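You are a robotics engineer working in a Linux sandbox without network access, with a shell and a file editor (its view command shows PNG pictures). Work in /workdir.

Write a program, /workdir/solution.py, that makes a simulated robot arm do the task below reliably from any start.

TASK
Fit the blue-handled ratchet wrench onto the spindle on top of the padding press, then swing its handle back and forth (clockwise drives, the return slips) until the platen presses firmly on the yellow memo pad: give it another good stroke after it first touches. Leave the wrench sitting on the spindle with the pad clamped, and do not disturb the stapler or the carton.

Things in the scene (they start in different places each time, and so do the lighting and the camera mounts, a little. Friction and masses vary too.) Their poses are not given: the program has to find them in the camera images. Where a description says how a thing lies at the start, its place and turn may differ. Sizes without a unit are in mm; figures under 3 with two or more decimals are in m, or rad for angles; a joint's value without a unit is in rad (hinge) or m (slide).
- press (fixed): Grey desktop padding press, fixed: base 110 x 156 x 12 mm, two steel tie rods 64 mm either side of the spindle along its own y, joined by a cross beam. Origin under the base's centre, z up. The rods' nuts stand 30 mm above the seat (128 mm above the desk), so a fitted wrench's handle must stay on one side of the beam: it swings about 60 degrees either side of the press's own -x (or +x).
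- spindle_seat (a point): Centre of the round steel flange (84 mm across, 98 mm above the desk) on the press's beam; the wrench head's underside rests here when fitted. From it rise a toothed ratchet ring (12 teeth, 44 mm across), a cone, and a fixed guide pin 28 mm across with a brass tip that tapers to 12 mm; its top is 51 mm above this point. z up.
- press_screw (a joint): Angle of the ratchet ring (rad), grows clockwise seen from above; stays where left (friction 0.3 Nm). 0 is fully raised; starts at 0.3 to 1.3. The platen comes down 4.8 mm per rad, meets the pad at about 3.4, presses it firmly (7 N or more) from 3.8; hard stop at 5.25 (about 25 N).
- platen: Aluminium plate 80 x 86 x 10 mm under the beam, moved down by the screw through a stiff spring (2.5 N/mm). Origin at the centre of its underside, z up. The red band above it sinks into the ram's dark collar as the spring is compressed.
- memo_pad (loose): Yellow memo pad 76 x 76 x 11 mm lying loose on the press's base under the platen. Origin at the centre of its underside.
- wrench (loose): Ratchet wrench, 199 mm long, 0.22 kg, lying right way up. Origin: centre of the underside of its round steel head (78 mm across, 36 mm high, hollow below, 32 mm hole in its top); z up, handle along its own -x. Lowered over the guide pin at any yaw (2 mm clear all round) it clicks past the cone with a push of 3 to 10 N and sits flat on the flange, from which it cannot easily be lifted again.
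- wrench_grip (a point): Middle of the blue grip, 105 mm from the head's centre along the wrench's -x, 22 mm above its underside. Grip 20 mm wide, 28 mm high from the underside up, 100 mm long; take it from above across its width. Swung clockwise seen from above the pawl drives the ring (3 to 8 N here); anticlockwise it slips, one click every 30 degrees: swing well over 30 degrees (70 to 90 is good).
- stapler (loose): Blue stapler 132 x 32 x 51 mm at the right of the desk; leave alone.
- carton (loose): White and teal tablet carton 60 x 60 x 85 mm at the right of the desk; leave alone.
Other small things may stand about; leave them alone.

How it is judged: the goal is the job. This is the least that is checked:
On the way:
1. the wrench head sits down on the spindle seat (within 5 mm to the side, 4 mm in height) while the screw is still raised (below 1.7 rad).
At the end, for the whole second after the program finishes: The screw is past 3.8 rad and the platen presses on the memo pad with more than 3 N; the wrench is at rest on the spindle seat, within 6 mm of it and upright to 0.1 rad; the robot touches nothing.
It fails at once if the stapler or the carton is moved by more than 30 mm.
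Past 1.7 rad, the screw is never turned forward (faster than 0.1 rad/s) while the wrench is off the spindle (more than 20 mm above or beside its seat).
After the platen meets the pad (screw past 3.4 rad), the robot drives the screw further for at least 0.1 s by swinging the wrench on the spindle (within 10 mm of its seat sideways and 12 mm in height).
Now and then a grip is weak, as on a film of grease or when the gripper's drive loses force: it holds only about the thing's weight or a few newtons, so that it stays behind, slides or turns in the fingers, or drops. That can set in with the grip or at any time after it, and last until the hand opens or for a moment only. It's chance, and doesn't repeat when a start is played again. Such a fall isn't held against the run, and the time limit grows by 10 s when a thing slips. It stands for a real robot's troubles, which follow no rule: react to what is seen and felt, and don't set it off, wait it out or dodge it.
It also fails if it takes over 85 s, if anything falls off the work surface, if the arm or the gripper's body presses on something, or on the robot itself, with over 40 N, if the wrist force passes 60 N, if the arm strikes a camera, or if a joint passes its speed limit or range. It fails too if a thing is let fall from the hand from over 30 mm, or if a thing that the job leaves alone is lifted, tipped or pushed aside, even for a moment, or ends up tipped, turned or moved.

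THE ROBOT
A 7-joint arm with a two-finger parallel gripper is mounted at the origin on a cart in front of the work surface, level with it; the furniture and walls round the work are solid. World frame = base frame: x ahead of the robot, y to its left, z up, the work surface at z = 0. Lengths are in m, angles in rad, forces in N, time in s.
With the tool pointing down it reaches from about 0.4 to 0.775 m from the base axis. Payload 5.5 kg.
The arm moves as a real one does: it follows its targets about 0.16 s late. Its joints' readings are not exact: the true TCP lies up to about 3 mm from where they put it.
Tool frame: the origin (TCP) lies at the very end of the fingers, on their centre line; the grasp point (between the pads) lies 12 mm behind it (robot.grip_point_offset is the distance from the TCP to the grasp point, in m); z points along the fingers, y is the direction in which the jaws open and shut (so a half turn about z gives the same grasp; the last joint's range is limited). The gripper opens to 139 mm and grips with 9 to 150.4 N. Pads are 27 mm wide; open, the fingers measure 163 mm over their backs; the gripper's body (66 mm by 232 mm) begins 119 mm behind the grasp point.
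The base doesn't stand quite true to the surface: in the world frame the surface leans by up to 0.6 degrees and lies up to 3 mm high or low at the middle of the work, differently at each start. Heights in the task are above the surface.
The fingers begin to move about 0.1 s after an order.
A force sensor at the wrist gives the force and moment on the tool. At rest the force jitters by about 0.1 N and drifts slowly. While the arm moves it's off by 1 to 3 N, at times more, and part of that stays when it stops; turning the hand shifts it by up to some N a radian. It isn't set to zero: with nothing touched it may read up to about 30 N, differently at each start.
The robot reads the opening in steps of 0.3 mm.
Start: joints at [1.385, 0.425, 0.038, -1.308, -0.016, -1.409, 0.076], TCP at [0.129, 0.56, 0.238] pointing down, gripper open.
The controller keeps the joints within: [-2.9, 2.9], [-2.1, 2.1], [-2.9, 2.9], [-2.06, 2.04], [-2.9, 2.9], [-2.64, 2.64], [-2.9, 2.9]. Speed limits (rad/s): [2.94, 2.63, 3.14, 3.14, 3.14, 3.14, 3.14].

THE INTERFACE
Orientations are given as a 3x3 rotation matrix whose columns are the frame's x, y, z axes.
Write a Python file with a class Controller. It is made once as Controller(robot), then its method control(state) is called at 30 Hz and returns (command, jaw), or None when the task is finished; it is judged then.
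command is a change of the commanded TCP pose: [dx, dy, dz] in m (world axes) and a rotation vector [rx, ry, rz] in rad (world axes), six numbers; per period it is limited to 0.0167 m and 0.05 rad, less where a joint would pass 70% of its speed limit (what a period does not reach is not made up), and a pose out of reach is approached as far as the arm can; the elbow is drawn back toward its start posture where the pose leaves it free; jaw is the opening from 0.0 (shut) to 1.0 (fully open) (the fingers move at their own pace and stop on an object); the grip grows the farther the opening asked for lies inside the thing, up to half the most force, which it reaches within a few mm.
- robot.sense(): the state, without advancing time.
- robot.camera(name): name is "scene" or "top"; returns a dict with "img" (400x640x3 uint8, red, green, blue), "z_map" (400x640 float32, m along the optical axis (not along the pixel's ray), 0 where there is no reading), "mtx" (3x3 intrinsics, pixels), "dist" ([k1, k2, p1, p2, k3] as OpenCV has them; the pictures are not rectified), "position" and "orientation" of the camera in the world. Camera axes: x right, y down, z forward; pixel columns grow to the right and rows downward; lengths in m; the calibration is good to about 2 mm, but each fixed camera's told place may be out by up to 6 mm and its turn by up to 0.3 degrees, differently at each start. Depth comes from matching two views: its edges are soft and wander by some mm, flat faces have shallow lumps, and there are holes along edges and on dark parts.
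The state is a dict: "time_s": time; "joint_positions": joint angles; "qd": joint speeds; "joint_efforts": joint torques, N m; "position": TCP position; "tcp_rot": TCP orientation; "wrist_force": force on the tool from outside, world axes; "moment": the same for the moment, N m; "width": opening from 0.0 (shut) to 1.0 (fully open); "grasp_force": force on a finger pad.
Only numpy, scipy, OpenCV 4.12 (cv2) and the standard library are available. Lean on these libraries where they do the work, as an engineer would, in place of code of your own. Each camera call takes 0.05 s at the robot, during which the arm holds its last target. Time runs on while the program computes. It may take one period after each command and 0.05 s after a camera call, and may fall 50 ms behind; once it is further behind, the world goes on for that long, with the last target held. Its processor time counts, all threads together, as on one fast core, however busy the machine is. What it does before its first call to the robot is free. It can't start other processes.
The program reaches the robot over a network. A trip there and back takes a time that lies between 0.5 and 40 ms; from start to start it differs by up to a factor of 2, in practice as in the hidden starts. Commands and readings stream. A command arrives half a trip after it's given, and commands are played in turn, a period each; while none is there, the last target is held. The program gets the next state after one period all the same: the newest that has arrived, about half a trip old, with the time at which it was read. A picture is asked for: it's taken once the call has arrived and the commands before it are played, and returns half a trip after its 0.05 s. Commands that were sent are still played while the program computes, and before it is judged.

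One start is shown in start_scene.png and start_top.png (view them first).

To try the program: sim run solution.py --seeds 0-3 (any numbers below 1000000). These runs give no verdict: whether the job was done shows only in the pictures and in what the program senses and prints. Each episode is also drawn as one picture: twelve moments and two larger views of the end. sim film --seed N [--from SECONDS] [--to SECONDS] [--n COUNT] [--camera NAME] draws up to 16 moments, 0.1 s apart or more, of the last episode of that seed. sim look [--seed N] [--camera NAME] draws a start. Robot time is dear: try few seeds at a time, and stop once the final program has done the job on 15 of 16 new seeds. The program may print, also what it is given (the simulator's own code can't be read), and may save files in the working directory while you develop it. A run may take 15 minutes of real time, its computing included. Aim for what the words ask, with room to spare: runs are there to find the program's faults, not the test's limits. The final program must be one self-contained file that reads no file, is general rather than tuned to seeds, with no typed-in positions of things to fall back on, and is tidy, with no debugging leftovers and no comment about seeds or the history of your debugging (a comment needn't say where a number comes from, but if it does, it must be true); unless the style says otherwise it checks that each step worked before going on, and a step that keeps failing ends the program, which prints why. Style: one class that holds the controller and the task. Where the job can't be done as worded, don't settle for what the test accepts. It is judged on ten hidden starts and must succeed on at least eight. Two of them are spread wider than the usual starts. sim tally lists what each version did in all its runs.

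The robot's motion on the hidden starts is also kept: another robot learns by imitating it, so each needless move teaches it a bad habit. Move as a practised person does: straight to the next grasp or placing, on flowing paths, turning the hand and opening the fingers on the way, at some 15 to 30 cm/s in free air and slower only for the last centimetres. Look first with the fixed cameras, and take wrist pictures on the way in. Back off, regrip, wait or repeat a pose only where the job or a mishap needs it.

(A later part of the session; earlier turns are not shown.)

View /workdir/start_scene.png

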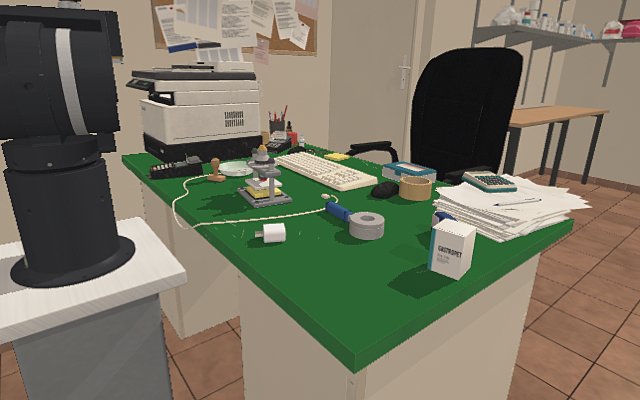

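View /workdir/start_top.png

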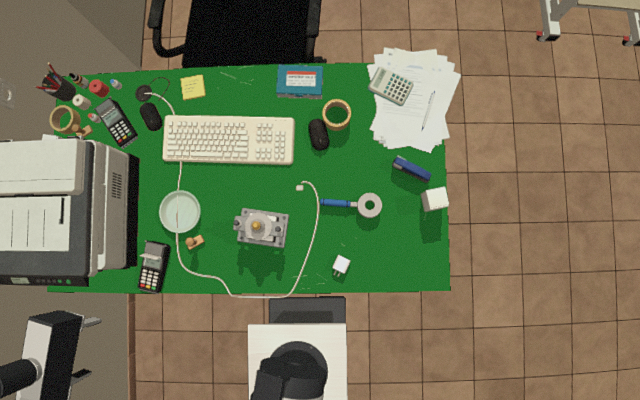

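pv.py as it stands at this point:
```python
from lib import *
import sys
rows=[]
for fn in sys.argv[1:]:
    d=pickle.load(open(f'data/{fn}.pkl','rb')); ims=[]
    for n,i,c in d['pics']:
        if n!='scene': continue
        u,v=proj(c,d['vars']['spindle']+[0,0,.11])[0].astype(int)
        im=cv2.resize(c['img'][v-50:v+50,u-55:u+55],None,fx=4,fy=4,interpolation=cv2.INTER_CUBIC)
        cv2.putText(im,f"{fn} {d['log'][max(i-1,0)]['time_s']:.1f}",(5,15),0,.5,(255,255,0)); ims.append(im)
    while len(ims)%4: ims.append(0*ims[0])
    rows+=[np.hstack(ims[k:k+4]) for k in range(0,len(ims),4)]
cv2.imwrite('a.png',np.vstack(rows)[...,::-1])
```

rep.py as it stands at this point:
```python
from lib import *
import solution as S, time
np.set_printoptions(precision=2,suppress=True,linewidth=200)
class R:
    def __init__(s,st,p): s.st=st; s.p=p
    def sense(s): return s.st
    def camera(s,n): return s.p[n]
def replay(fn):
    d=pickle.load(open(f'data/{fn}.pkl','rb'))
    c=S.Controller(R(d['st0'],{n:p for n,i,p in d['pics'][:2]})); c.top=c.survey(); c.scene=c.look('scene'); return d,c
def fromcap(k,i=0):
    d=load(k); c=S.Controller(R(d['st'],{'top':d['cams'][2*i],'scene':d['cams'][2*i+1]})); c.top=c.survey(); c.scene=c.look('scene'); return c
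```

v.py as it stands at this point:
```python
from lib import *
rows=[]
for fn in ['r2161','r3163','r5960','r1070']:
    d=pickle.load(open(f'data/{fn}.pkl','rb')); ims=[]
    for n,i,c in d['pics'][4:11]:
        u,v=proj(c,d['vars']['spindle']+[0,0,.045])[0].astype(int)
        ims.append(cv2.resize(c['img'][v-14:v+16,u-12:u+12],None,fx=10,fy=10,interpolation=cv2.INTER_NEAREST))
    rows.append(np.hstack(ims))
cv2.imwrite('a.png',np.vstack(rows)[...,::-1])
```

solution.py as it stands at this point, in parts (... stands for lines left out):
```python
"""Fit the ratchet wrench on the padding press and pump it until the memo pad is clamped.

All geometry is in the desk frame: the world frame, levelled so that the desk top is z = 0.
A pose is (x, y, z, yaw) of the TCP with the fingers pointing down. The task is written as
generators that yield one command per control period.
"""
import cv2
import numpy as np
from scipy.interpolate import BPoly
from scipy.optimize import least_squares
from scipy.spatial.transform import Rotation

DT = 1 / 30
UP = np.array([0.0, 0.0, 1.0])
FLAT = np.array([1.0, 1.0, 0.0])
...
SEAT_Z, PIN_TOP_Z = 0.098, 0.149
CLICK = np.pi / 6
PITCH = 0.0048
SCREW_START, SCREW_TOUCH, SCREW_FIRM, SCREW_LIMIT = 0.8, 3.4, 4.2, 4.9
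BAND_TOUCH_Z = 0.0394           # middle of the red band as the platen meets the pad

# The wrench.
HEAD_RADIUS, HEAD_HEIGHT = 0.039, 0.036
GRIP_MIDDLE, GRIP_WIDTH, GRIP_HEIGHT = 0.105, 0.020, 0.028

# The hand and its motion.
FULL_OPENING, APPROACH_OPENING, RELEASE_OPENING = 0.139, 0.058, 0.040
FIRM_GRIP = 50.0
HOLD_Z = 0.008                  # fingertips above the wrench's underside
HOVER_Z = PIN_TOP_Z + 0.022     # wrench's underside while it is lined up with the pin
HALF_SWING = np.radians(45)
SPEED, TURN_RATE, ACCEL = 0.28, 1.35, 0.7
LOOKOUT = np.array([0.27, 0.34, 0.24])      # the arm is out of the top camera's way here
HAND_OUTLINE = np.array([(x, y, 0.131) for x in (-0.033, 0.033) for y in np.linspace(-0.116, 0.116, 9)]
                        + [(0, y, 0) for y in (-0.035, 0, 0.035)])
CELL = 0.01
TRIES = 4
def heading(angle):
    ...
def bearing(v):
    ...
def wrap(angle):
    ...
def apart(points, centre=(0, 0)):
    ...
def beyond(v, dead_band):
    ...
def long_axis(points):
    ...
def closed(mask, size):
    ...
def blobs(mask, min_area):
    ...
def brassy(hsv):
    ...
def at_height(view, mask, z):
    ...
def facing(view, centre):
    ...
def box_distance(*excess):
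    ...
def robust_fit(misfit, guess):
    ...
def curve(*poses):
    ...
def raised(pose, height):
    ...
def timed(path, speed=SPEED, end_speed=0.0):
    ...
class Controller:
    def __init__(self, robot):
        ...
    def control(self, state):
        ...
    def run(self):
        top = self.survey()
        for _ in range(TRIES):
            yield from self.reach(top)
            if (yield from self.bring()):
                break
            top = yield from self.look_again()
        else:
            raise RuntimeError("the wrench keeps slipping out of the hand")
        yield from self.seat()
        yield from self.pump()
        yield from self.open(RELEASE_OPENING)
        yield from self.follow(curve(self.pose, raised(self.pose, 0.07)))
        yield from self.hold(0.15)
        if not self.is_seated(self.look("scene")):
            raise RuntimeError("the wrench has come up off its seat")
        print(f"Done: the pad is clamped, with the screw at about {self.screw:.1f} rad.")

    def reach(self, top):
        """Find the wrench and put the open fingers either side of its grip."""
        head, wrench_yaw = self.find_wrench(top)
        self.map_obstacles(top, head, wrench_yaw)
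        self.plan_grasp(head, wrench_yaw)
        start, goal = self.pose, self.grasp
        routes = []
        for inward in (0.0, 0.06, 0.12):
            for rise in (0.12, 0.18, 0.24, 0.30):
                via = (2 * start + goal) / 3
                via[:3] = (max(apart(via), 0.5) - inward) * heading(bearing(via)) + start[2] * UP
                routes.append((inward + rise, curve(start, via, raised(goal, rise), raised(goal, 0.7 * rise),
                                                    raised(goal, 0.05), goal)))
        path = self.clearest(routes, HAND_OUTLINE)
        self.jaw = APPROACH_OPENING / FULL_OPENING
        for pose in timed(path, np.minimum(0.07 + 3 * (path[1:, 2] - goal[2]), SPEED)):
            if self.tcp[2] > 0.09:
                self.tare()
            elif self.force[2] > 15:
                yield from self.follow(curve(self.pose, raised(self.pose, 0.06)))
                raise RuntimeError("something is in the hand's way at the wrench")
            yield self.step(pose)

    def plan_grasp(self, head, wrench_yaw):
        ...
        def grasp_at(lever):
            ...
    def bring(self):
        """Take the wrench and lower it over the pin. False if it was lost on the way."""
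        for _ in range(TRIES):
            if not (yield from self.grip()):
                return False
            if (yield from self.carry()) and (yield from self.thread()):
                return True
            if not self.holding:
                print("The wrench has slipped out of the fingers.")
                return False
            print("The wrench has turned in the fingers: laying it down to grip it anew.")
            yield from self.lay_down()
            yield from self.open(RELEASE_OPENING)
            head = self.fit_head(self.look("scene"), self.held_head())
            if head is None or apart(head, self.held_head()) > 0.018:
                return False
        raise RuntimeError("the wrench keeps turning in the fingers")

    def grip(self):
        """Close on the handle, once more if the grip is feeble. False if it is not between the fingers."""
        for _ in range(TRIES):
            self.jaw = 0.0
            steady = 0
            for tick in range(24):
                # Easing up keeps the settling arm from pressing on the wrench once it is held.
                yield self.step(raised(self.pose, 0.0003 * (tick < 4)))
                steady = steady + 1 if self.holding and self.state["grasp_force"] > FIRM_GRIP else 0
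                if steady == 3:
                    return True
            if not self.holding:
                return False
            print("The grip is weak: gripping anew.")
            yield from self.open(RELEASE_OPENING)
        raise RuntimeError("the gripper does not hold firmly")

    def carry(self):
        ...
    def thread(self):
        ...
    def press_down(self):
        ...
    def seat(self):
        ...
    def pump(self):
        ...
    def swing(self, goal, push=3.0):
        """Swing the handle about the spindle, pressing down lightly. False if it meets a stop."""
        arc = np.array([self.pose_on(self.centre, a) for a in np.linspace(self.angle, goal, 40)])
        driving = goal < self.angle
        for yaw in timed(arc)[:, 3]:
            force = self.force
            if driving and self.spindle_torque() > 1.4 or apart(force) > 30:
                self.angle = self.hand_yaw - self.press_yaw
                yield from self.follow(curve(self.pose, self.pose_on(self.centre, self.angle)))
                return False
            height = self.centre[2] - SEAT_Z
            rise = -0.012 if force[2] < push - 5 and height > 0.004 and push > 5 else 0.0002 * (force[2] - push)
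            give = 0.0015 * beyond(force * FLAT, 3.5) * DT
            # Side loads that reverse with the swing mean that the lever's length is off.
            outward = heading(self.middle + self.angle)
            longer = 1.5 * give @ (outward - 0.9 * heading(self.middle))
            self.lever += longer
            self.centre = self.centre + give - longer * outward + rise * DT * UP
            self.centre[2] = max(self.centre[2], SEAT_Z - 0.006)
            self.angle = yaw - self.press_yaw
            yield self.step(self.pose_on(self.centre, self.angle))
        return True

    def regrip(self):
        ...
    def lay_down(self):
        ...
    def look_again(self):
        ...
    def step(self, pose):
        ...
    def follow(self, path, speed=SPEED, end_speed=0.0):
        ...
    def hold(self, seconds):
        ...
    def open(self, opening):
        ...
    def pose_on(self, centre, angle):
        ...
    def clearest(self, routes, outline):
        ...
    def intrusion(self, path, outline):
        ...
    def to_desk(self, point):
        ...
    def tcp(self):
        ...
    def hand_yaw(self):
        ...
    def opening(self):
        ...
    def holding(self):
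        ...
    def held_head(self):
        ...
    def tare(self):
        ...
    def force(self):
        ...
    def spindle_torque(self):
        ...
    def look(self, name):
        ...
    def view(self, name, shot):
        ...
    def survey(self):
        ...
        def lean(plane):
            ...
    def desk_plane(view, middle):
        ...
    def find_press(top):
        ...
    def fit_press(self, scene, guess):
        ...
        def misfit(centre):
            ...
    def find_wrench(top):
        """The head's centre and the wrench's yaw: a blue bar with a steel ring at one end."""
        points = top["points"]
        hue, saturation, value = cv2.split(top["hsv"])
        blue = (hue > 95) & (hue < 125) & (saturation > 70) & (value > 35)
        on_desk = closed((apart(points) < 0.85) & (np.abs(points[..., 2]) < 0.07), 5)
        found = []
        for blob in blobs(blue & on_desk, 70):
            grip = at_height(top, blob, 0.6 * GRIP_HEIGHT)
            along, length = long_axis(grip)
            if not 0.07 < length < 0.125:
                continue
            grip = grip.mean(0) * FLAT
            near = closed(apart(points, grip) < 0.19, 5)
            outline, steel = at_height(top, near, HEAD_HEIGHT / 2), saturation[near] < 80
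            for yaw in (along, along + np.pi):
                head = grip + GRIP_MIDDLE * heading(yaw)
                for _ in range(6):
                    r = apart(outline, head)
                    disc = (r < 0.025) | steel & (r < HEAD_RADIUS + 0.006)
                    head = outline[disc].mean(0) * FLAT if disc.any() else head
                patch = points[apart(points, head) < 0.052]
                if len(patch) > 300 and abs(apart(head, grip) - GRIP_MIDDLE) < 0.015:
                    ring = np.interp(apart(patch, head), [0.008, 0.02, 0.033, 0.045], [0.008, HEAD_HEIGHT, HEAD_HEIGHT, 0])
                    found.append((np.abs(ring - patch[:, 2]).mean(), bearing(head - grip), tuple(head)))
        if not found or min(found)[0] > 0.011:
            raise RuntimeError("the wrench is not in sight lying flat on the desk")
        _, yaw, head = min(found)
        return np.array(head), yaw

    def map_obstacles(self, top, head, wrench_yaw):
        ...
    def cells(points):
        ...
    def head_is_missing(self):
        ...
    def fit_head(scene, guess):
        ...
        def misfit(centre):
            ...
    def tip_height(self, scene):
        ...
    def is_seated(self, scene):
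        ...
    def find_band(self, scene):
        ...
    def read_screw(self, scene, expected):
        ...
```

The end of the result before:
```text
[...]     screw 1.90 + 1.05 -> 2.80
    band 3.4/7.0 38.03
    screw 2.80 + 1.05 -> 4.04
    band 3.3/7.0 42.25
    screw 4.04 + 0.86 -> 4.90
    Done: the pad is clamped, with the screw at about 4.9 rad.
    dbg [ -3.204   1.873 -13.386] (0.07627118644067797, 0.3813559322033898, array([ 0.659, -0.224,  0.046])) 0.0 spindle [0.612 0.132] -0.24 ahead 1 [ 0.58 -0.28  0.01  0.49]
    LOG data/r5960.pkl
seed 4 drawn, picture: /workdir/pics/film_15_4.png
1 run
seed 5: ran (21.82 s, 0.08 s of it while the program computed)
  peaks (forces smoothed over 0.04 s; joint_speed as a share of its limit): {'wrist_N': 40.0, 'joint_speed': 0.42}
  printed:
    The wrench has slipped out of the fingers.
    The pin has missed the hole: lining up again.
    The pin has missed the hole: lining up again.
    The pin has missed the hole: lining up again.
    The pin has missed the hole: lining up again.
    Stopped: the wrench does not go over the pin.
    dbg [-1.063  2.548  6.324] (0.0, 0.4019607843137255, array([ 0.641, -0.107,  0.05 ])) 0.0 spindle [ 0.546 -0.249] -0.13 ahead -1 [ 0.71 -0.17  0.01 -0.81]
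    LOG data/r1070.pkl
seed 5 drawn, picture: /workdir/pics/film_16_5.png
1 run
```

```bash
cd /workdir; python3 pl.py r1070 2 22 b.png; python3 pv.py r1070;  python3 pl.py r5960 4 14 c.png
```

View /workdir/pics/film_16_5.png

View /workdir/b.png

View /workdir/a.png

View /workdir/c.png

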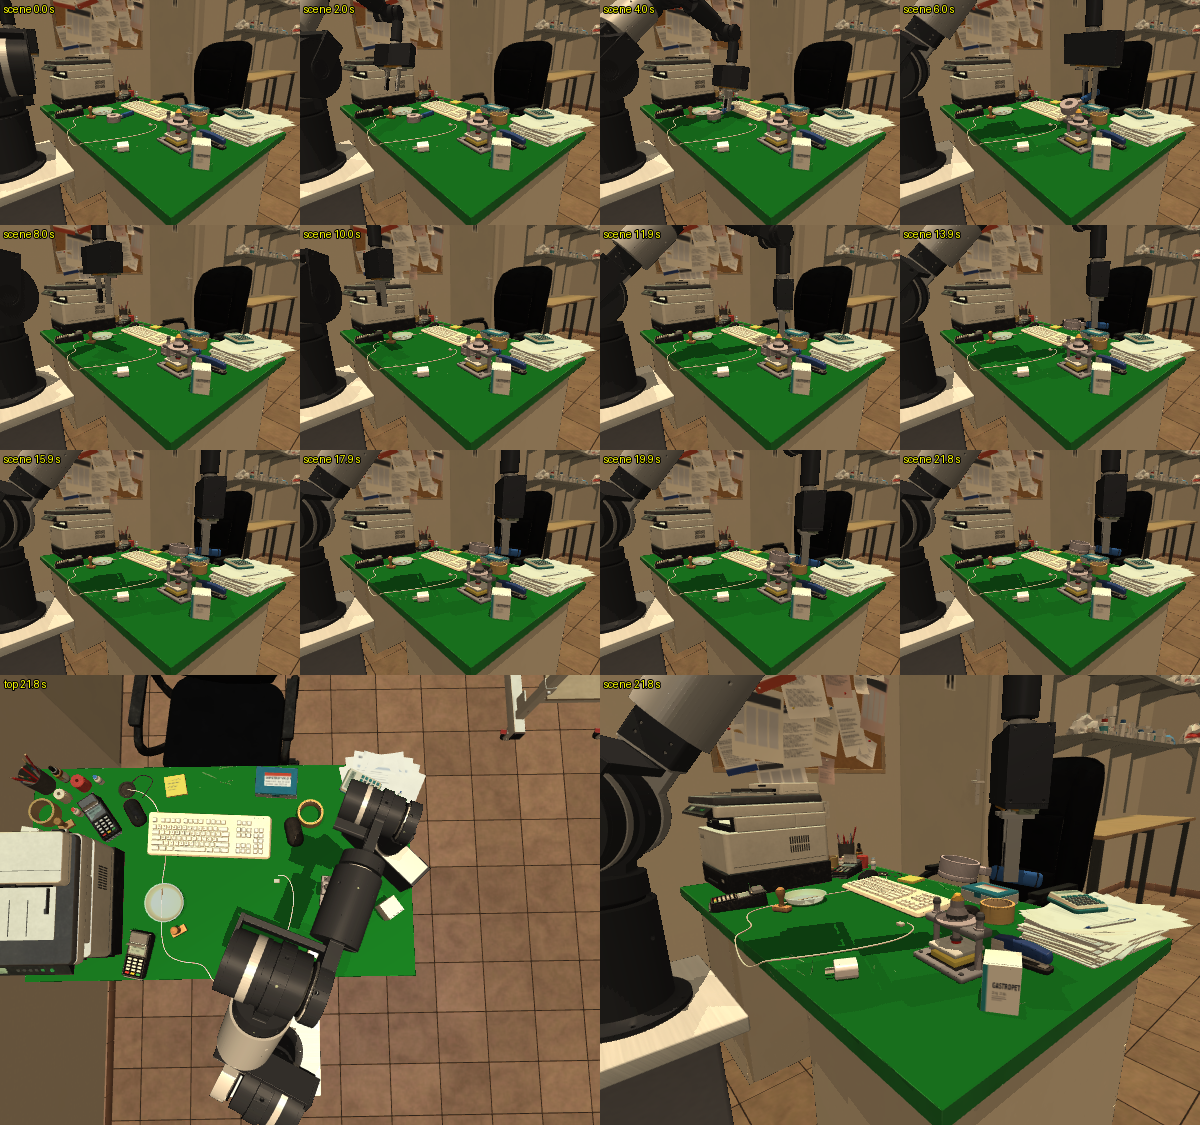

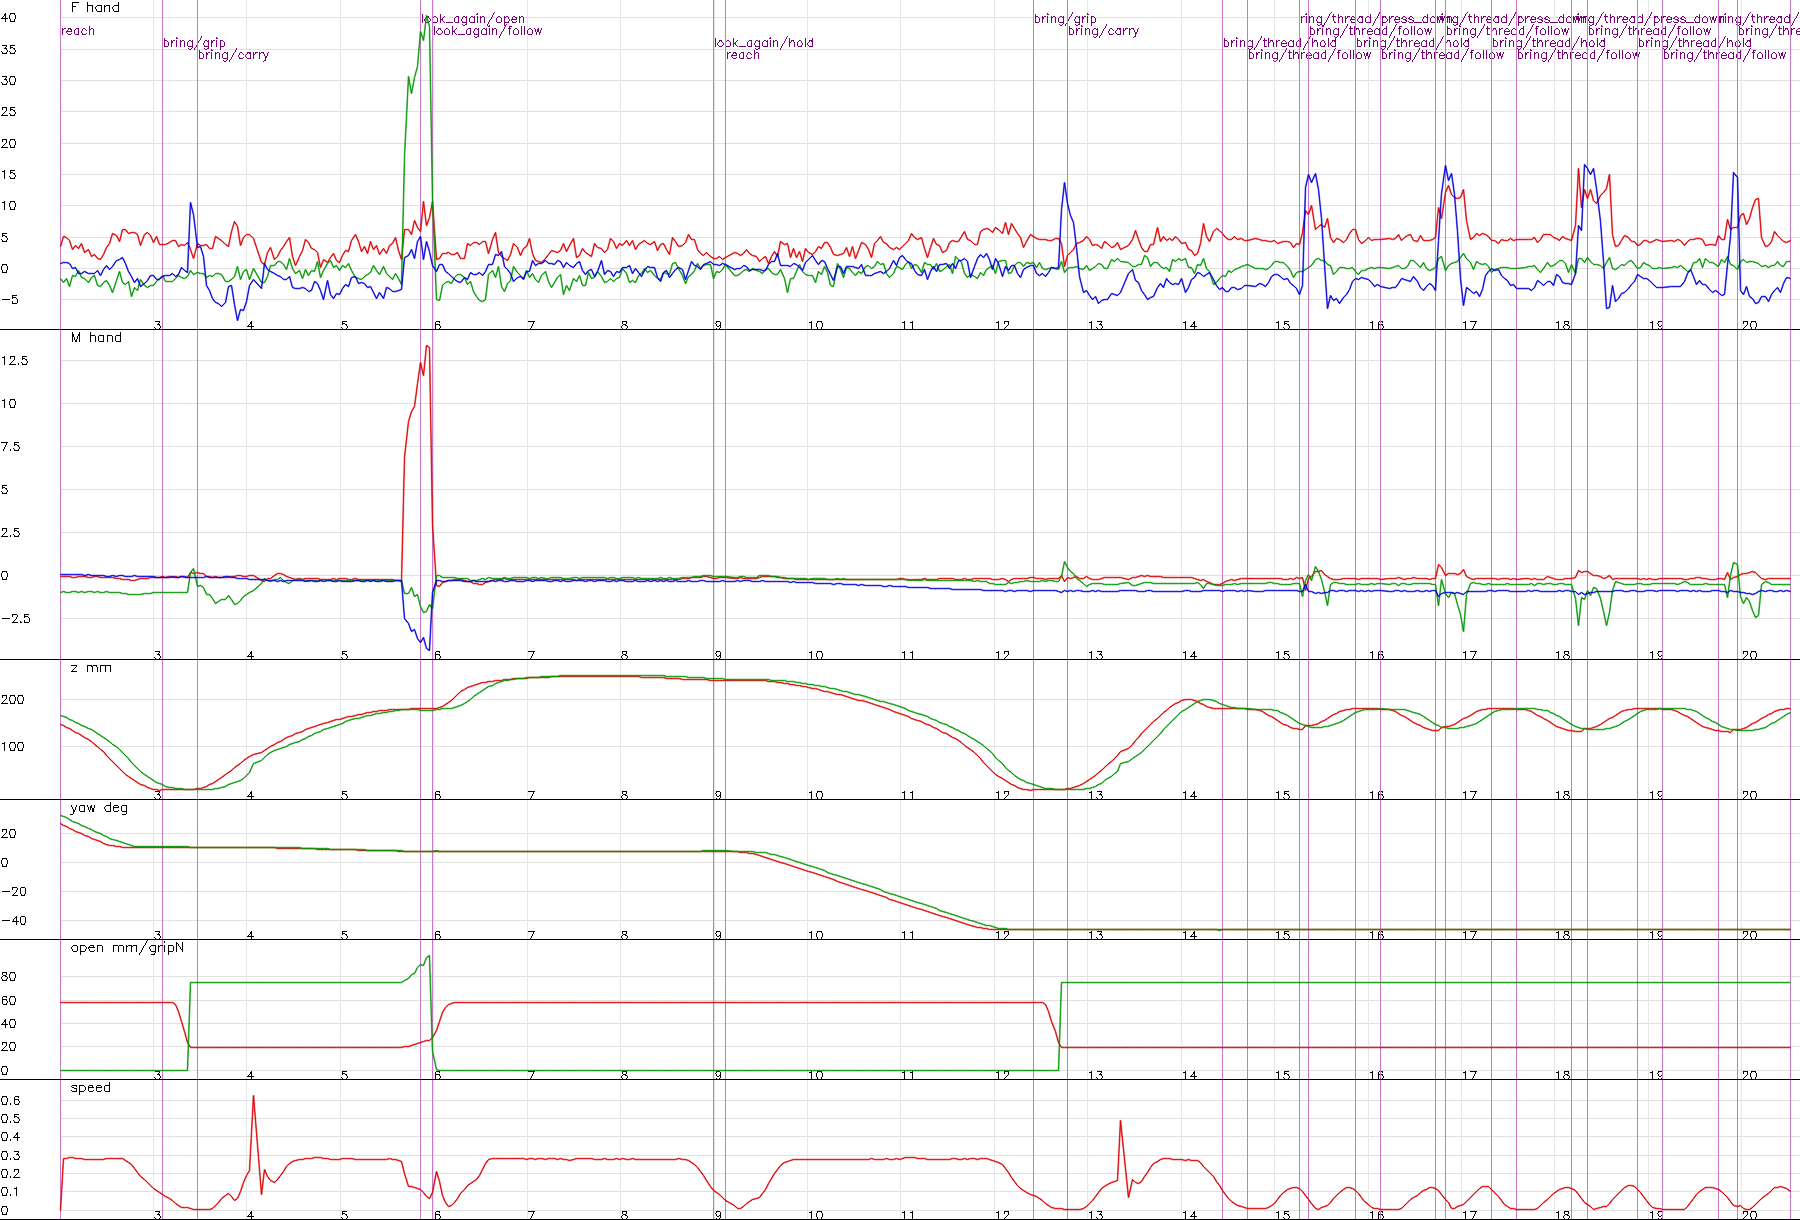

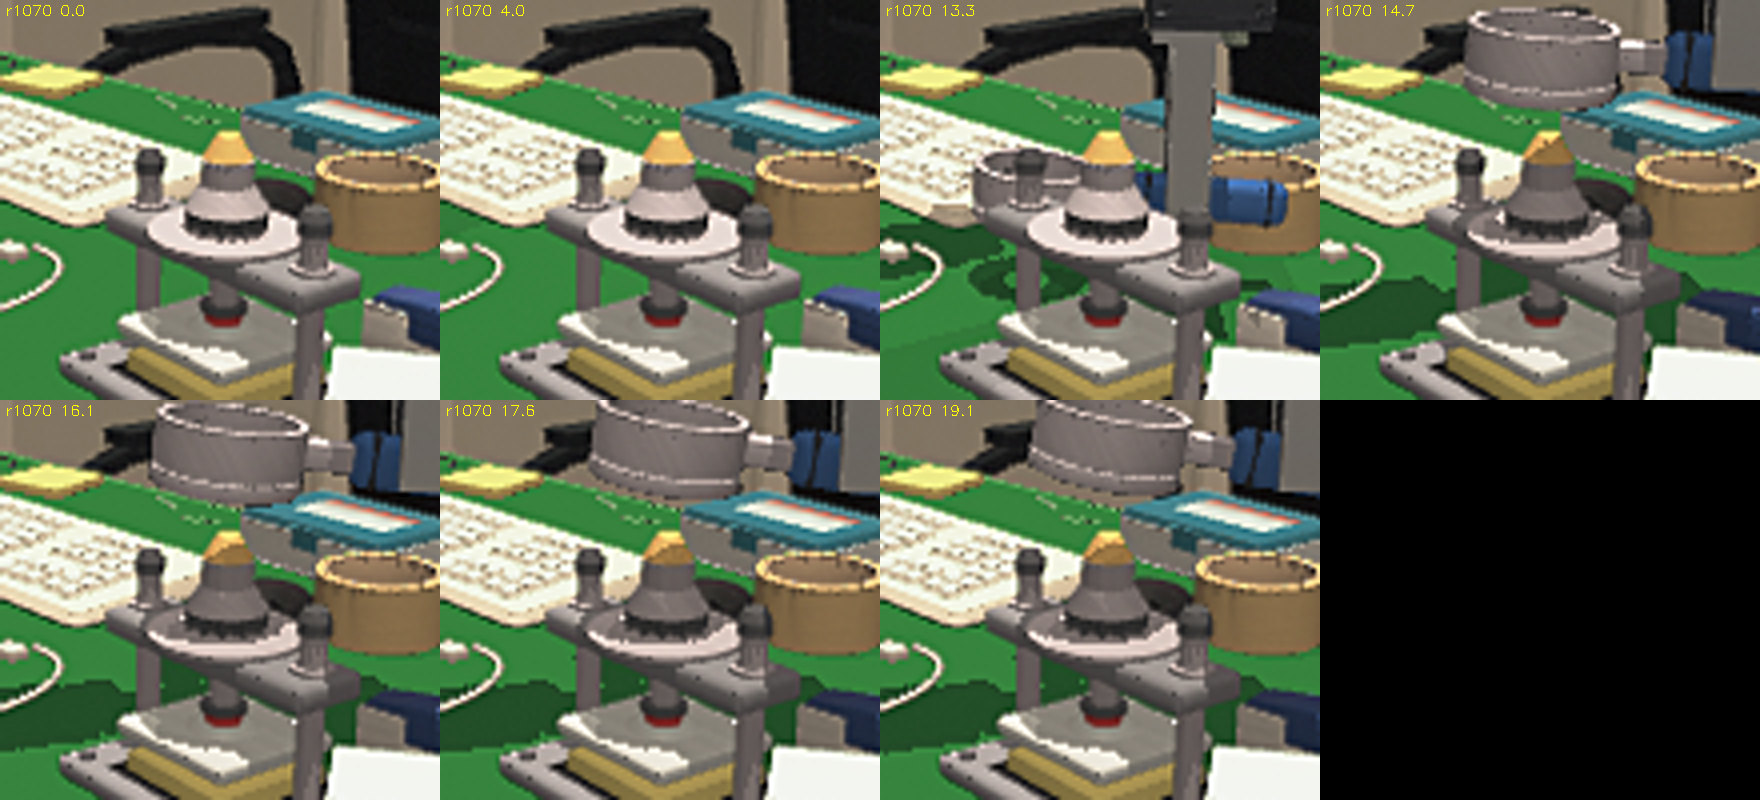

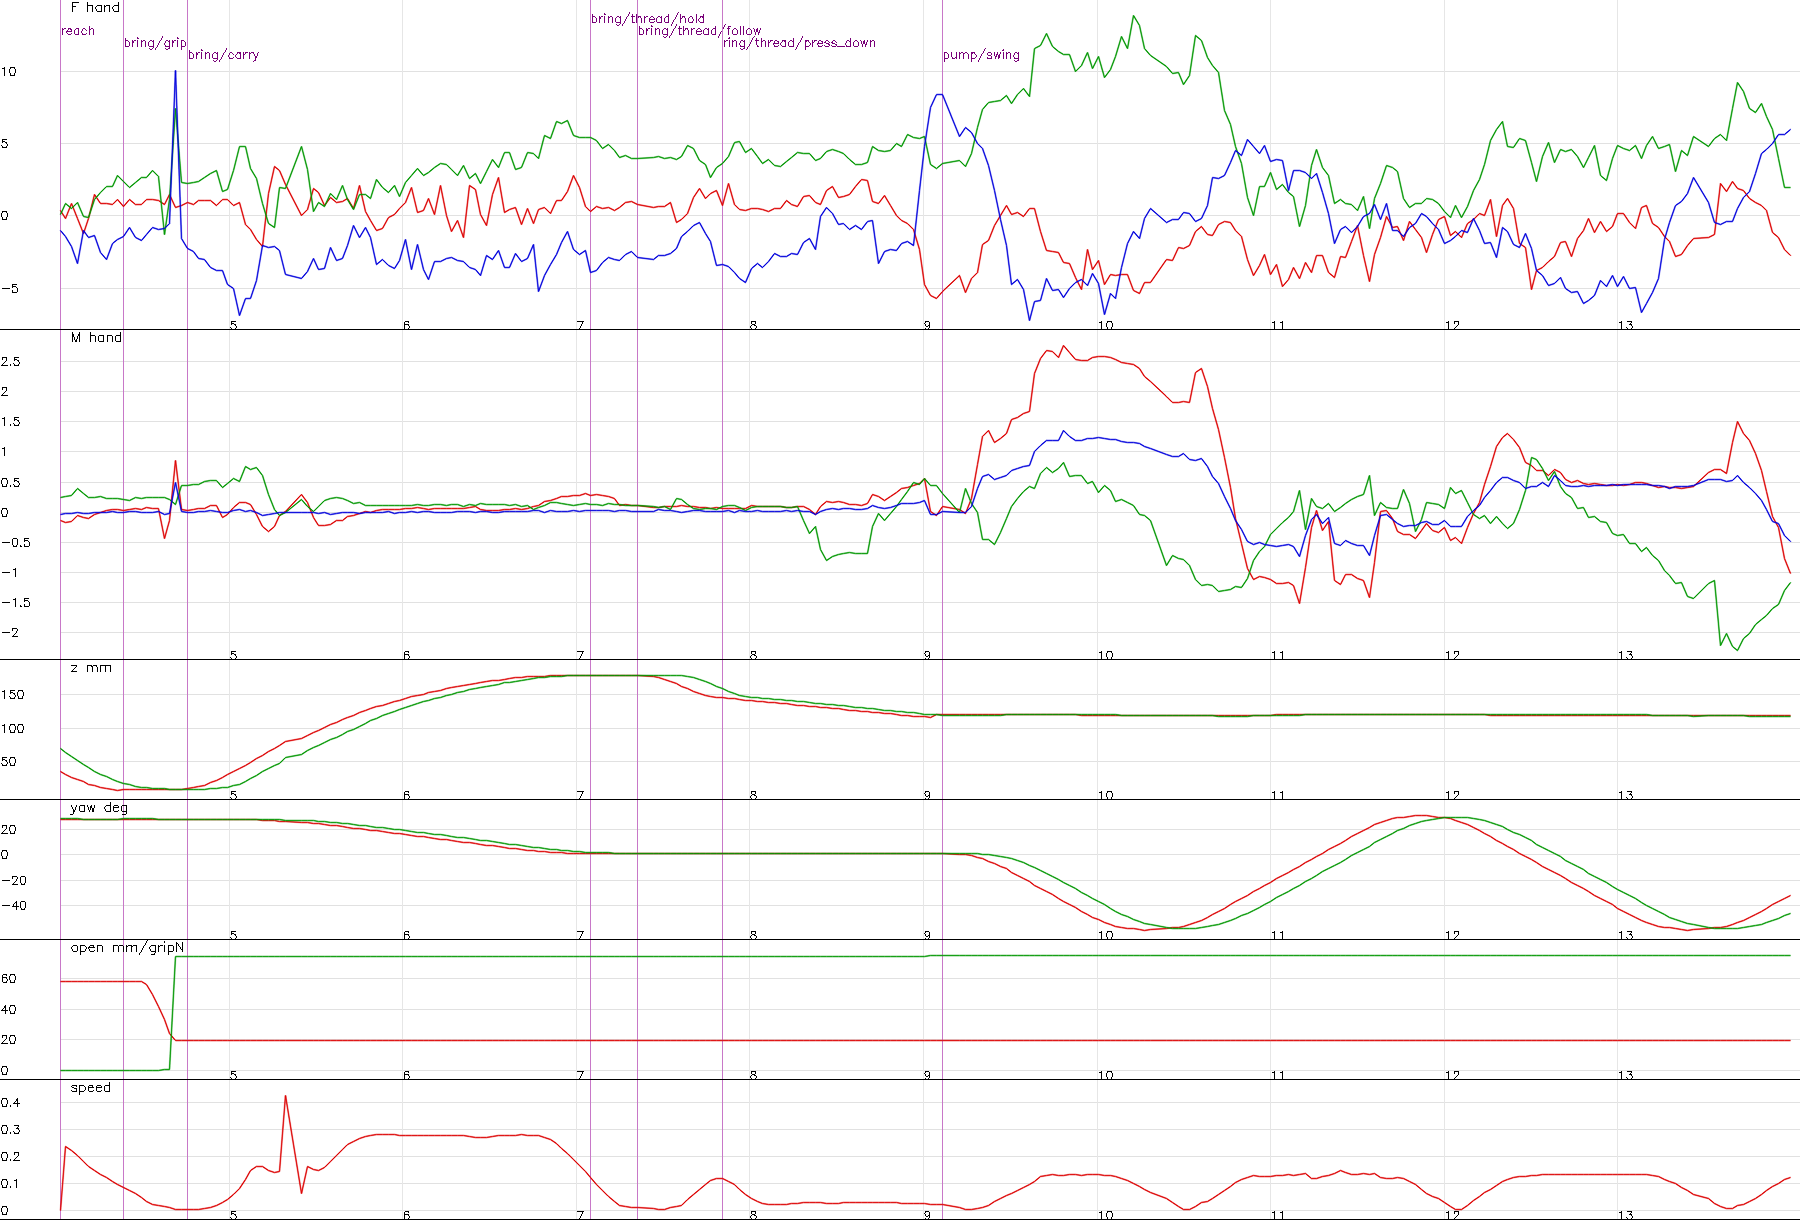

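```bash
cd /workdir; cp data/r1070.pkl data/upside.pkl; cat > v.py <<'E'
from rep import *
d,c=replay('upside')
tops=[c.view('top',[p for n,i,p in d['pics'] if n=='top'][-1])]+[fromcap(k).top for k in range(6)]
ims=[]
for t in tops:
    h,y=c.find_wrench(t); P=t['points']; r=S.apart(P,h)
    print([round(float(np.median(P[(r>a)&(r<a+.005)][:,2]))*1e3) for a in np.arange(0,.05,.005)])
    v,u=np.argwhere(r<.02).mean(0).astype(int)
    ims.append(cv2.resize(t['rgb'][v-50:v+50,u-50:u+50],None,fx=5,fy=5,interpolation=cv2.INTER_CUBIC))
cv2.imwrite('a.png',np.hstack(ims[:3])[...,::-1])
cv2.imwrite('b.png',tops[0]['rgb'][...,::-1])
import glob
for f in glob.glob('data/r*.pkl'):
    L=pickle.load(open(f,'rb'))['log']; print(f,[round(l['time_s'],1) for l in L if l['jaw']==0 and abs(l['width']*139-20)<2 and l['grasp_force']<60])
E
python3 v.py
```

View /workdir/a.png

View /workdir/b.png

```text
[5, 6, 11, 14, 16, 18, 23, 22, 13, 5]
[0, 3, 12, 28, 34, 34, 31, 20, 10, 4]
[2, 4, 7, 23, 35, 35, 32, 21, 10, 2]
[4, 5, 10, 24, 34, 36, 35, 27, 15, 7]
[1, 3, 14, 29, 36, 36, 34, 25, 11, 3]
[5, 7, 18, 28, 33, 35, 34, 27, 15, 6]
[2, 7, 8, 26, 34, 33, 28, 14, 3, 1]
data/r3163.pkl []
data/r5960.pkl []
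data/r3412.pkl []
data/r2161.pkl []
data/r1070.pkl []
```

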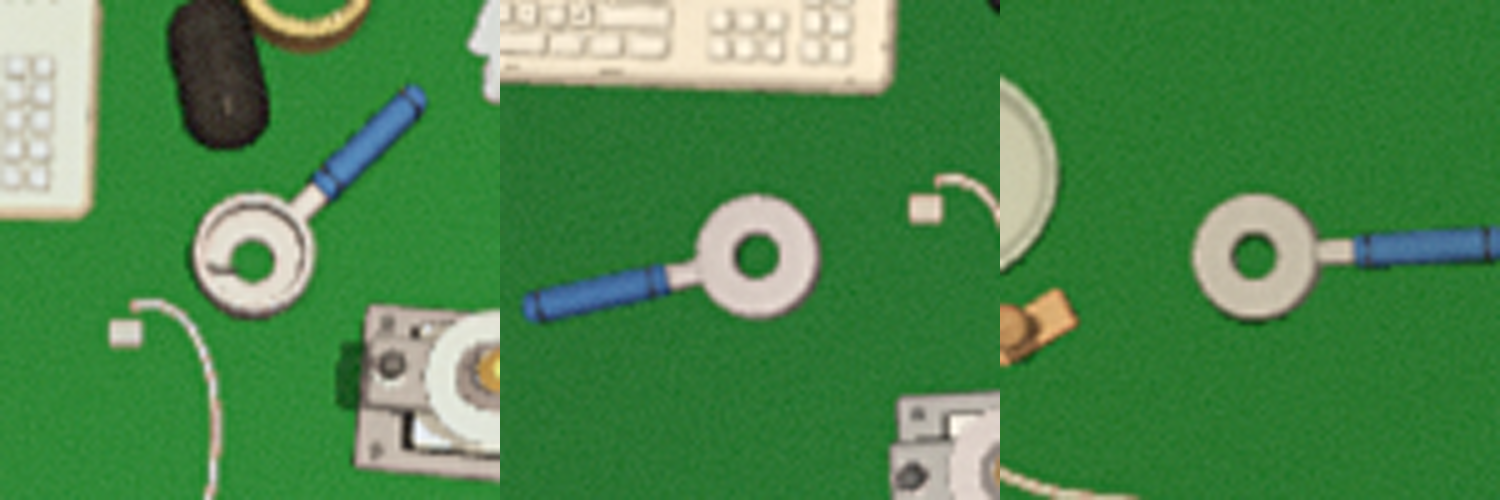

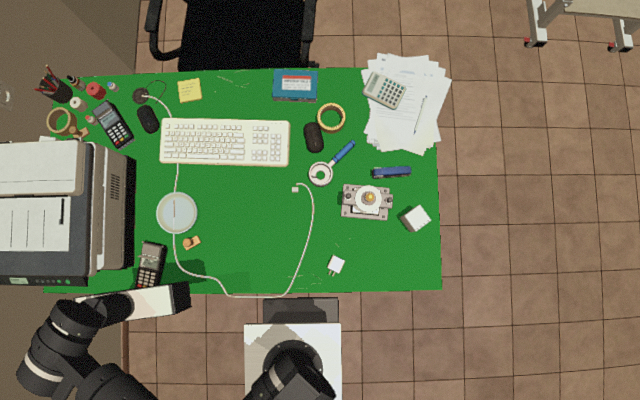

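```bash
cd /workdir; grep -n "holding\|def \|dbg" solution.py | head -100; sim tally
```

```text
42:def heading(angle):
46:def bearing(v):
50:def wrap(angle):
54:def apart(points, centre=(0, 0)):
59:def beyond(v, dead_band):
64:def long_axis(points):
70:def closed(mask, size):
74:def blobs(mask, min_area):
79:def brassy(hsv):
83:def at_height(view, mask, z):
89:def facing(view, centre):
98:def box_distance(*excess):
104:def robust_fit(misfit, guess):
109:def curve(*poses):
114:def raised(pose, height):
118:def timed(path, speed=SPEED, end_speed=0.0):
133:    def __init__(self, robot):
140:    def control(self, state):
152:    def run(self):
170:    def reach(self, top):
193:    def plan_grasp(self, head, wrench_yaw):
195:        def grasp_at(lever):
217:    def bring(self):
224:            if not self.holding:
235:    def grip(self):
243:                steady = steady + 1 if self.holding and self.state["grasp_force"] > FIRM_GRIP else 0
246:            if not self.holding:
252:    def carry(self):
269:            if not self.holding:
277:    def thread(self):
284:            if head is None or not self.holding or expected[2] - head[2] > 0.016:
286:            self.dbg = head - expected
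298:                return self.holding
303:    def press_down(self):
315:    def seat(self):
330:    def pump(self):
346:            if idle or not free or not self.holding:
357:    def swing(self, goal, push=3.0):
380:    def regrip(self):
389:    def lay_down(self):
409:    def look_again(self):
422:    def step(self, pose):
431:    def follow(self, path, speed=SPEED, end_speed=0.0):
435:    def hold(self, seconds):
439:    def open(self, opening):
447:    def pose_on(self, centre, angle):
451:    def clearest(self, routes, outline):
455:    def intrusion(self, path, outline):
464:    def to_desk(self, point):
468:    def tcp(self):
472:    def hand_yaw(self):
476:    def opening(self):
480:    def holding(self):
483:    def held_head(self):
487:    def tare(self):
491:    def force(self):
494:    def spindle_torque(self):
501:    def look(self, name):
504:    def view(self, name, shot):
518:    def survey(self):
520:        def lean(plane):
550:    def desk_plane(view, middle):
565:    def find_press(top):
578:    def fit_press(self, scene, guess):
586:        def misfit(centre):
600:    def find_wrench(top):
630:    def map_obstacles(self, top, head, wrench_yaw):
644:    def cells(points):
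648:    def head_is_missing(self):
657:        self.dbg2 = (np.mean(behind > HEAD_RADIUS + 0.01), np.mean(np.abs(behind) < .05), head)
661:    def fit_head(scene, guess):
670:        def misfit(centre):
677:    def tip_height(self, scene):
684:    def is_seated(self, scene):
686:        self.dbg3 = self.tip_height(scene) - self.bare_tip_z
689:    def find_band(self, scene):
698:    def read_screw(self, scene, expected):
version 1, cap.py: 6 runs, on seeds 0-5; peak wrist force 0 N, highest fall 0 mm, largest shift of a thing to be left alone 0 mm
version 2, ex.py: 1 runs, on seeds 1; peak wrist force 3 N, highest fall 0 mm, largest shift of a thing to be left alone 0 mm
version 3, dev.py: 2 runs, on seeds 1-2; peak wrist force 42 N, highest fall 31 mm, largest shift of a thing to be left alone 0 mm
version 4, dev.py: 4 runs, on seeds 2-5; peak wrist force 30 N, highest fall 0 mm, largest shift of a thing to be left alone 0 mm
version 5, dev.py: 1 runs, on seeds 2; peak wrist force 9 N, highest fall 0 mm, largest shift of a thing to be left alone 0 mm
version 6, dev.py: 1 runs, on seeds 4; peak wrist force 11 N, highest fall 0 mm, largest shift of a thing to be left alone 0 mm
version 7, dev.py: 1 runs, on seeds 5; peak wrist force 40 N, highest fall 36 mm, largest shift of a thing to be left alone 9 mm
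The program as it stands hasn't run.
```

View /workdir/pics/film_9_2.png

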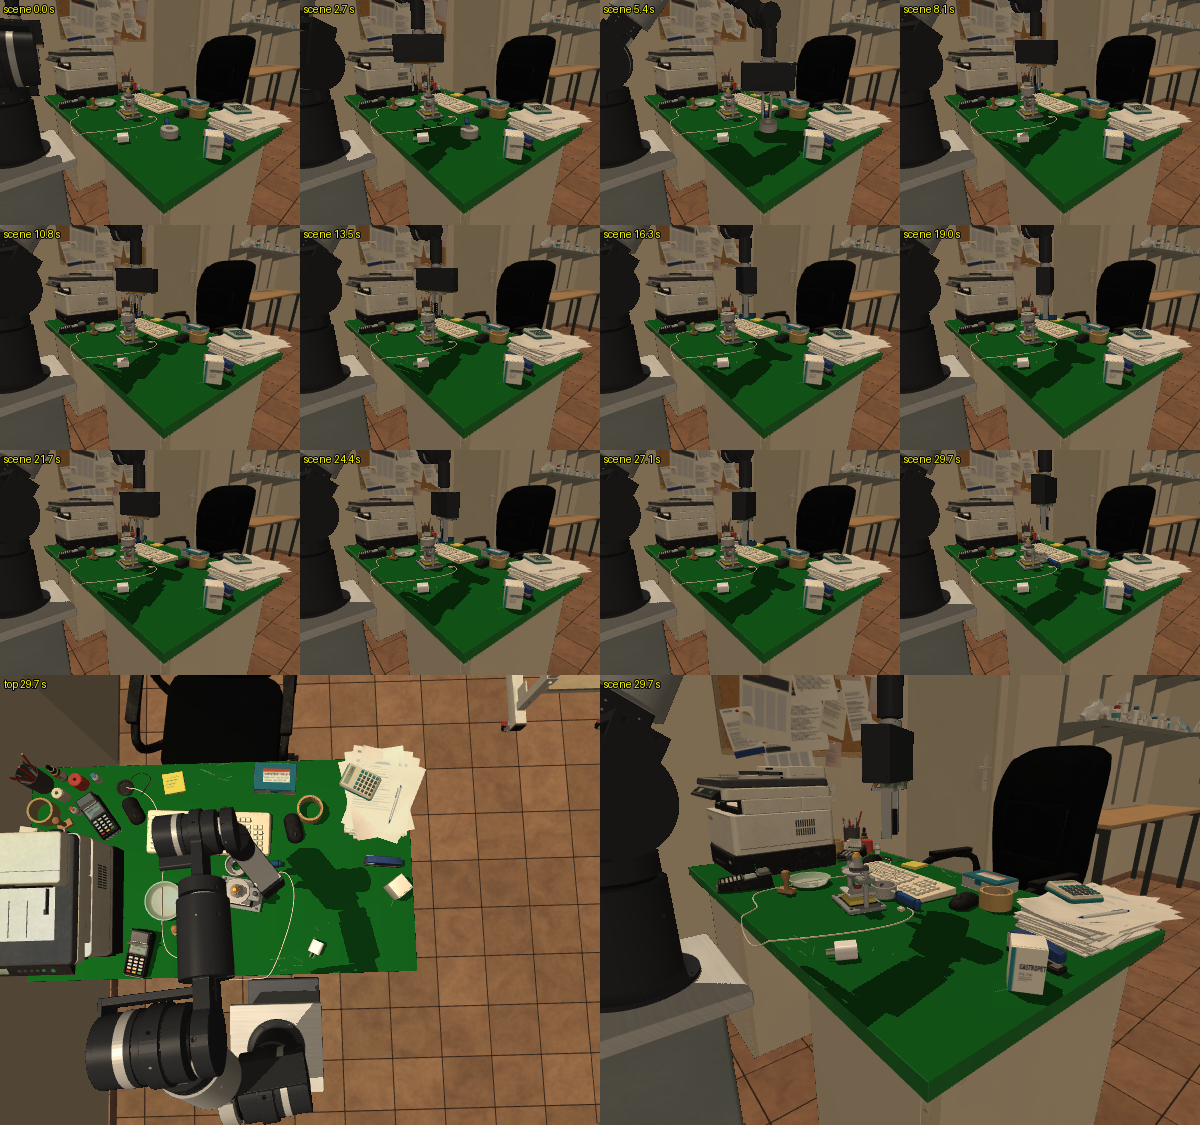

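```bash
cd /workdir; python3 - <<'E'
s=open('solution.py').read()
def rp(a,b):
    global s
    assert s.count(a)==1,a
    s=s.replace(a,b)
def fn(name,nxt,new):
    global s
    i=s.index('    def '+name+'('); j=s.index('    def '+nxt+'(') if not nxt.startswith('#') else s.index('    '+nxt)
    s=s[:i]+new.lstrip('\n').rstrip()+'\n\n'+s[j:]
rp("        yield from self.seat()\n        yield from self.pump()","        yield from self.pump()")
rp("import cv2\n","from collections import deque\n\nimport cv2\n")
fn('bring','grip','''
    def bring(self):
        """Take the wrench and seat it on the spindle. False if it was lost on the way."""
        for _ in range(TRIES):
            if not (yield from self.grip()):
                print("The fingers have missed the handle.")
                return False
            if (yield from self.carry()) and (yield from self.thread()) and (yield from self.seat()):
                return True
            if self.empty:
                print("The wrench has slipped out of the fingers.")
                return False
            print("The wrench is slipping in the fingers: laying it down to grip it anew.")
            yield from self.lay_down()
            yield from self.open(RELEASE_OPENING)
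            head = self.fit_head(self.look("scene"), self.held_head())
            if head is None or apart(head, self.held_head()) > 0.018:
                return False
        raise RuntimeError("the wrench keeps turning in the fingers")
''')
rp('''steady = steady + 1 if self.holding and self.state["grasp_force"] > FIRM_GRIP else 0''','''steady = steady + 1 if self.firm else 0''')
rp('''            if not self.holding:
                return False
            print("The grip is weak''','''            if abs(self.opening - GRIP_WIDTH) > 0.003:
                return False
            print("The grip is weak''')
fn('carry','thread','''
    def carry(self):
        """Carry the wrench in an arc to just above the pin. False if it slips or bumps into something."""
        start = self.pose
        goal = self.pose_on(self.spindle + HOVER_Z * UP, self.fit_angle)
        routes = []
        for lift in (0.11, 0.17, 0.23):
            for over in (0.05, 0.08):
                via = (start + goal) / 2
                via[2] = goal[2] + over
                routes.append((lift + over, curve(start, raised(start, 0.06), raised(start, lift), via,
                                                  raised(goal, over), raised(goal, 0.7 * over), goal)))
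        path = self.clearest(routes, self.loaded_outline(droop=0.0))
        recent, lifted = deque(maxlen=8), False
        for pose in timed(path, np.minimum(0.09 + 2 * (path[1:, 2] - start[2]), SPEED)):
            yield self.step(pose)
            if not self.firm:
                return False
            if lifted:
                # The sensor's zero wanders as the hand turns, so only a quick change means contact.
                recent.append(self.state["wrist_force"])
                if np.linalg.norm(recent[-1] - recent[0]) > 10:
                    yield from self.recoil()
                    return False
            elif self.tcp[2] > start[2] + 0.04:
                lifted = True
                if self.head_is_missing():
                    return False
        return True
''')
rp("if head is None or not self.holding or expected[2] - head[2] > 0.016:","if head is None or not self.firm or expected[2] - head[2] > 0.016:")
rp('''                return self.holding
''','''                return True
''')
fn('seat','pump','''
    def seat(self):
        """See that the head is down on the flange, working it in if need be. False if the wrench is lost."""
        for attempt in range(TRIES + 1):
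            scene = self.look("scene")
            if self.is_seated(scene):
                self.screw = self.read_screw(scene, SCREW_START)
                if not self.firm or not -0.004 < self.centre[2] - SEAT_Z < 0.006:
                    print("The handle has shifted in the fingers: gripping anew.")
                    yield from self.regrip()
                return True
            if self.empty:
                return False
            if attempt == TRIES:
                raise RuntimeError("the wrench does not go down on its seat")
            # Let go, an unseated wrench topples off. So it is twisted in, and only
            # if that fails on a slipping handle do the fingers part, for an instant.
            print("The wrench is not seated: working it down.")
            if attempt == 2 and self.centre[2] < SEAT_Z - 0.004:
                self.jaw = (GRIP_WIDTH + 0.006) / FULL_OPENING
                yield from self.hold(0.1)
                if not (yield from self.grip()):
                    return False
            yield from self.swing(self.fit_angle + CLICK, push=10)
            yield from self.swing(self.fit_angle, push=10)
''')
rp("if idle or not free or not self.holding:","if idle or not free or not self.firm:")
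rp('''                self.angle = self.hand_yaw - self.press_yaw
                yield from self.follow(curve(self.pose, self.pose_on(self.centre, self.angle)))
                return False
''','''                self.angle = self.hand_yaw - self.press_yaw
                yield from self.recoil(self.pose_on(self.centre, self.angle))
                return False
''')
fn('lay_down','look_again','''
    def lay_down(self):
        """Put a wrench that droops in the fingers back where it lay, so that it folds flat on the desk."""
        goal, toward_head = self.grasp, self.ahead * heading(self.grasp[3])
        may_hang = self.pose[2] > 0.11
        if may_hang:
            # The hand goes down along the arc that the grip describes about the head's far rim.
            radius = self.lever + HEAD_RADIUS
            arc = np.array([goal + np.r_[radius * (1 - np.cos(a)) * toward_head + 0.86 * radius * np.sin(a) * UP, 0]
                            for a in np.linspace(np.pi / 2, 0, 60)])
            entry = raised(arc[0], 0.03)
            routes = [(rise, curve(self.pose, raised(self.pose, rise), raised(entry, rise), entry))
                      for rise in (0.02, 0.08, 0.14, 0.20)]
            outline = np.vstack([self.loaded_outline(droop) for droop in (0, np.pi / 4, np.pi / 2)])
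            for pose in timed(self.clearest(routes, outline), 0.2):
                if self.empty:
                    return
                yield self.step(pose)
            path = np.r_[np.linspace(entry, arc[0], 20)[:-1], arc]
        else:
            path = curve(self.pose, raised(goal, 0.04), goal)
        self.tare()
        for pose in timed(path, 0.09):
            if may_hang or np.linalg.norm(self.force) > 7:
                self.jaw = LIGHT_OPENING / FULL_OPENING
            if np.linalg.norm(self.force) > 30:
                yield from self.recoil()
                if self.tcp[2] > 0.03:
                    raise RuntimeError("the wrench cannot be laid down")
                return
            yield self.step(pose)
        yield from self.hold(0.15)
''')
rp('''            yield from self.lay_down()
            yield from self.open(RELEASE_OPENING)
''','''            yield from self.lay_down()
            if self.empty:
                return False
            yield from self.open(RELEASE_OPENING)
''')
rp("FIRM_GRIP = 50.0\n","LIGHT_OPENING = GRIP_WIDTH - 0.0008     # holds the handle but lets it pivot\nFIRM_GRIP = 50.0\n")
rp('''    def hold(self, seconds):''','''    def recoil(self, pose=None):
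        """Take the target back, as fast as it may move, to where the arm is now."""
        start, goal = self.pose, np.r_[self.tcp, self.hand_yaw] if pose is None else pose
        count = int(max(np.linalg.norm(goal[:3] - start[:3]) / 0.012, abs(goal[3] - start[3]) / 0.045)) + 1
        for pose in np.linspace(start, goal, count + 1)[1:]:
            yield self.step(pose)

    def hold(self, seconds):''')
rp('''    def clearest(self''','''    def loaded_outline(self, droop):
        """Points on the hand and on the wrench in it, whose head hangs down by an angle."""
        head = [(self.lever, 0, 0) + HEAD_RADIUS * heading(a) for a in np.arange(8) * np.pi / 4]
        x, y, _ = np.array(head + [(x, 0, 0) for x in (-0.06, -0.03, 0, 0.03)]).T
        return np.r_[HAND_OUTLINE, np.c_[self.ahead * x * np.cos(droop), y, -HOLD_Z - x * np.sin(droop)]]

    def clearest(self''')
rp('''    def holding(self):
        return abs(self.opening - GRIP_WIDTH) < 0.003
''','''    def empty(self):
        return self.opening < GRIP_WIDTH / 2

    @property
    def firm(self):
        return abs(self.opening - GRIP_WIDTH) < 0.003 and self.state["grasp_force"] > FIRM_GRIP
''')
rp('''                yield from self.follow(curve(self.pose, raised(self.pose, 0.06)))
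''','''                yield from self.recoil()
                yield from self.follow(curve(self.pose, raised(self.pose, 0.06)))
''')
rp('''        _, yaw, head = min(found)
        return''','''        _, yaw, head = min(found)
        if np.median(points[np.abs(apart(points, head) - 0.024) < 0.005, 2]) < 0.68 * HEAD_HEIGHT:
            raise RuntimeError("the wrench lies upside down, and this program cannot turn it over")
        return''')
open('solution.py','w').write(s)
d=open('droop.py').read().replace("s.holding","s.firm"); open('droop.py','w').write(d)
E
cat > weak.py <<'E'

_B2 = Controller
class Controller(_B2):
    _n = 0
    def control(s, st):
        out = super().control(st)
        if out is None: return None
        if s._n == 0 and s.jaw == 0 and s.firm and TRIG(s): s._n = 1
        if 0 < s._n <= TICKS and s.jaw == 0:
            s._n += 1
            return out[0], min(s.jaw + OPEN / FULL_OPENING, 1)
        if s._n: s._n = 999
        return out
    @property
    def firm(s):
        return _B2.firm.fget(s) or (HIDE and 0 < s._n <= TICKS + 0 and not s.empty) or (HIDE and s._n == 999 and s.jaw == 0 and abs(s.opening - GRIP_WIDTH) < .003)
E
mk(){ cat solution.py devtail.py droop.py > dev.py; echo "THETA=$1" >> dev.py; }
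mk 6.5; sim run dev.py --seeds 4 | grep -v band; mk 18; sim run dev.py --seeds 5 | grep -v band
cat solution.py devtail.py weak.py > dev.py; echo "TRIG=lambda s:s.tcp[2]>.15; TICKS=12; OPEN=.0196; HIDE=True" >> dev.py; sim run dev.py --seeds 3 | grep -v band
```

```text
seed 4: ran (23.84 s, 0.12 s of it while the program computed)
  peaks (forces smoothed over 0.04 s; joint_speed as a share of its limit): {'wrist_N': 9.58, 'joint_speed': 0.48}
  printed:
    screw 1.21 + 0.52 -> 1.90
    screw 1.90 + 1.05 -> 2.81
    screw 2.81 + 1.05 -> 4.04
    screw 4.04 + 0.86 -> 4.90
    Done: the pad is clamped, with the screw at about 4.9 rad.
    dbg [ -2.794   0.012 -13.97 ] (0.15, 0.36666666666666664, array([ 0.659, -0.225,  0.047])) 0.0 spindle [0.612 0.132] -0.24 ahead 1 [ 0.58 -0.28  0.01  0.49]
    LOG data/r5960.pkl
seed 4 drawn, picture: /workdir/pics/film_17_4.png
1 run
seed 5: ran (31.14 s, 0.14 s of it while the program computed)
  peaks (forces smoothed over 0.04 s; joint_speed as a share of its limit): {'wrist_N': 28.43, 'joint_speed': 0.41}
  printed:
    The wrench is slipping in the fingers: laying it down to grip it anew.
    screw 1.30 + 0.52 -> 1.77
    screw 1.77 + 1.05 -> 2.81
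    screw 2.81 + 1.05 -> 3.92
    screw 3.92 + 0.98 -> 4.90
    Done: the pad is clamped, with the screw at about 4.9 rad.
    dbg [-6.317  1.437 -1.982] (0.0, 0.9418604651162791, array([0.497, 0.18 , 0.05 ])) 0.0 spindle [ 0.546 -0.249] -0.13 ahead -1 [0.59 0.21 0.01 0.18]
    LOG data/r1070.pkl
seed 5 drawn, picture: /workdir/pics/film_18_5.png
1 run
seed 3: ran (32.28 s, 0.13 s of it while the program computed)
  peaks (forces smoothed over 0.04 s; joint_speed as a share of its limit): {'wrist_N': 45.36, 'joint_speed': 0.37}
  printed:
    The wrench is slipping in the fingers: laying it down to grip it anew.
    screw 0.92 + 0.52 -> 1.77
    screw 1.77 + 1.05 -> 2.87
    screw 2.87 + 1.05 -> 3.99
    screw 3.99 + 0.91 -> 4.90
    Done: the pad is clamped, with the screw at about 4.9 rad.
    dbg [-3.923  2.871 -1.393] (0.0, 0.75, array([0.556, 0.089, 0.051])) -0.2952094708241204 spindle [ 0.417 -0.074] 0.03 ahead -1 [0.54 0.19 0.01 1.79]
    LOG data/r3163.pkl
seed 3 drawn, picture: /workdir/pics/film_19_3.png
1 run
```

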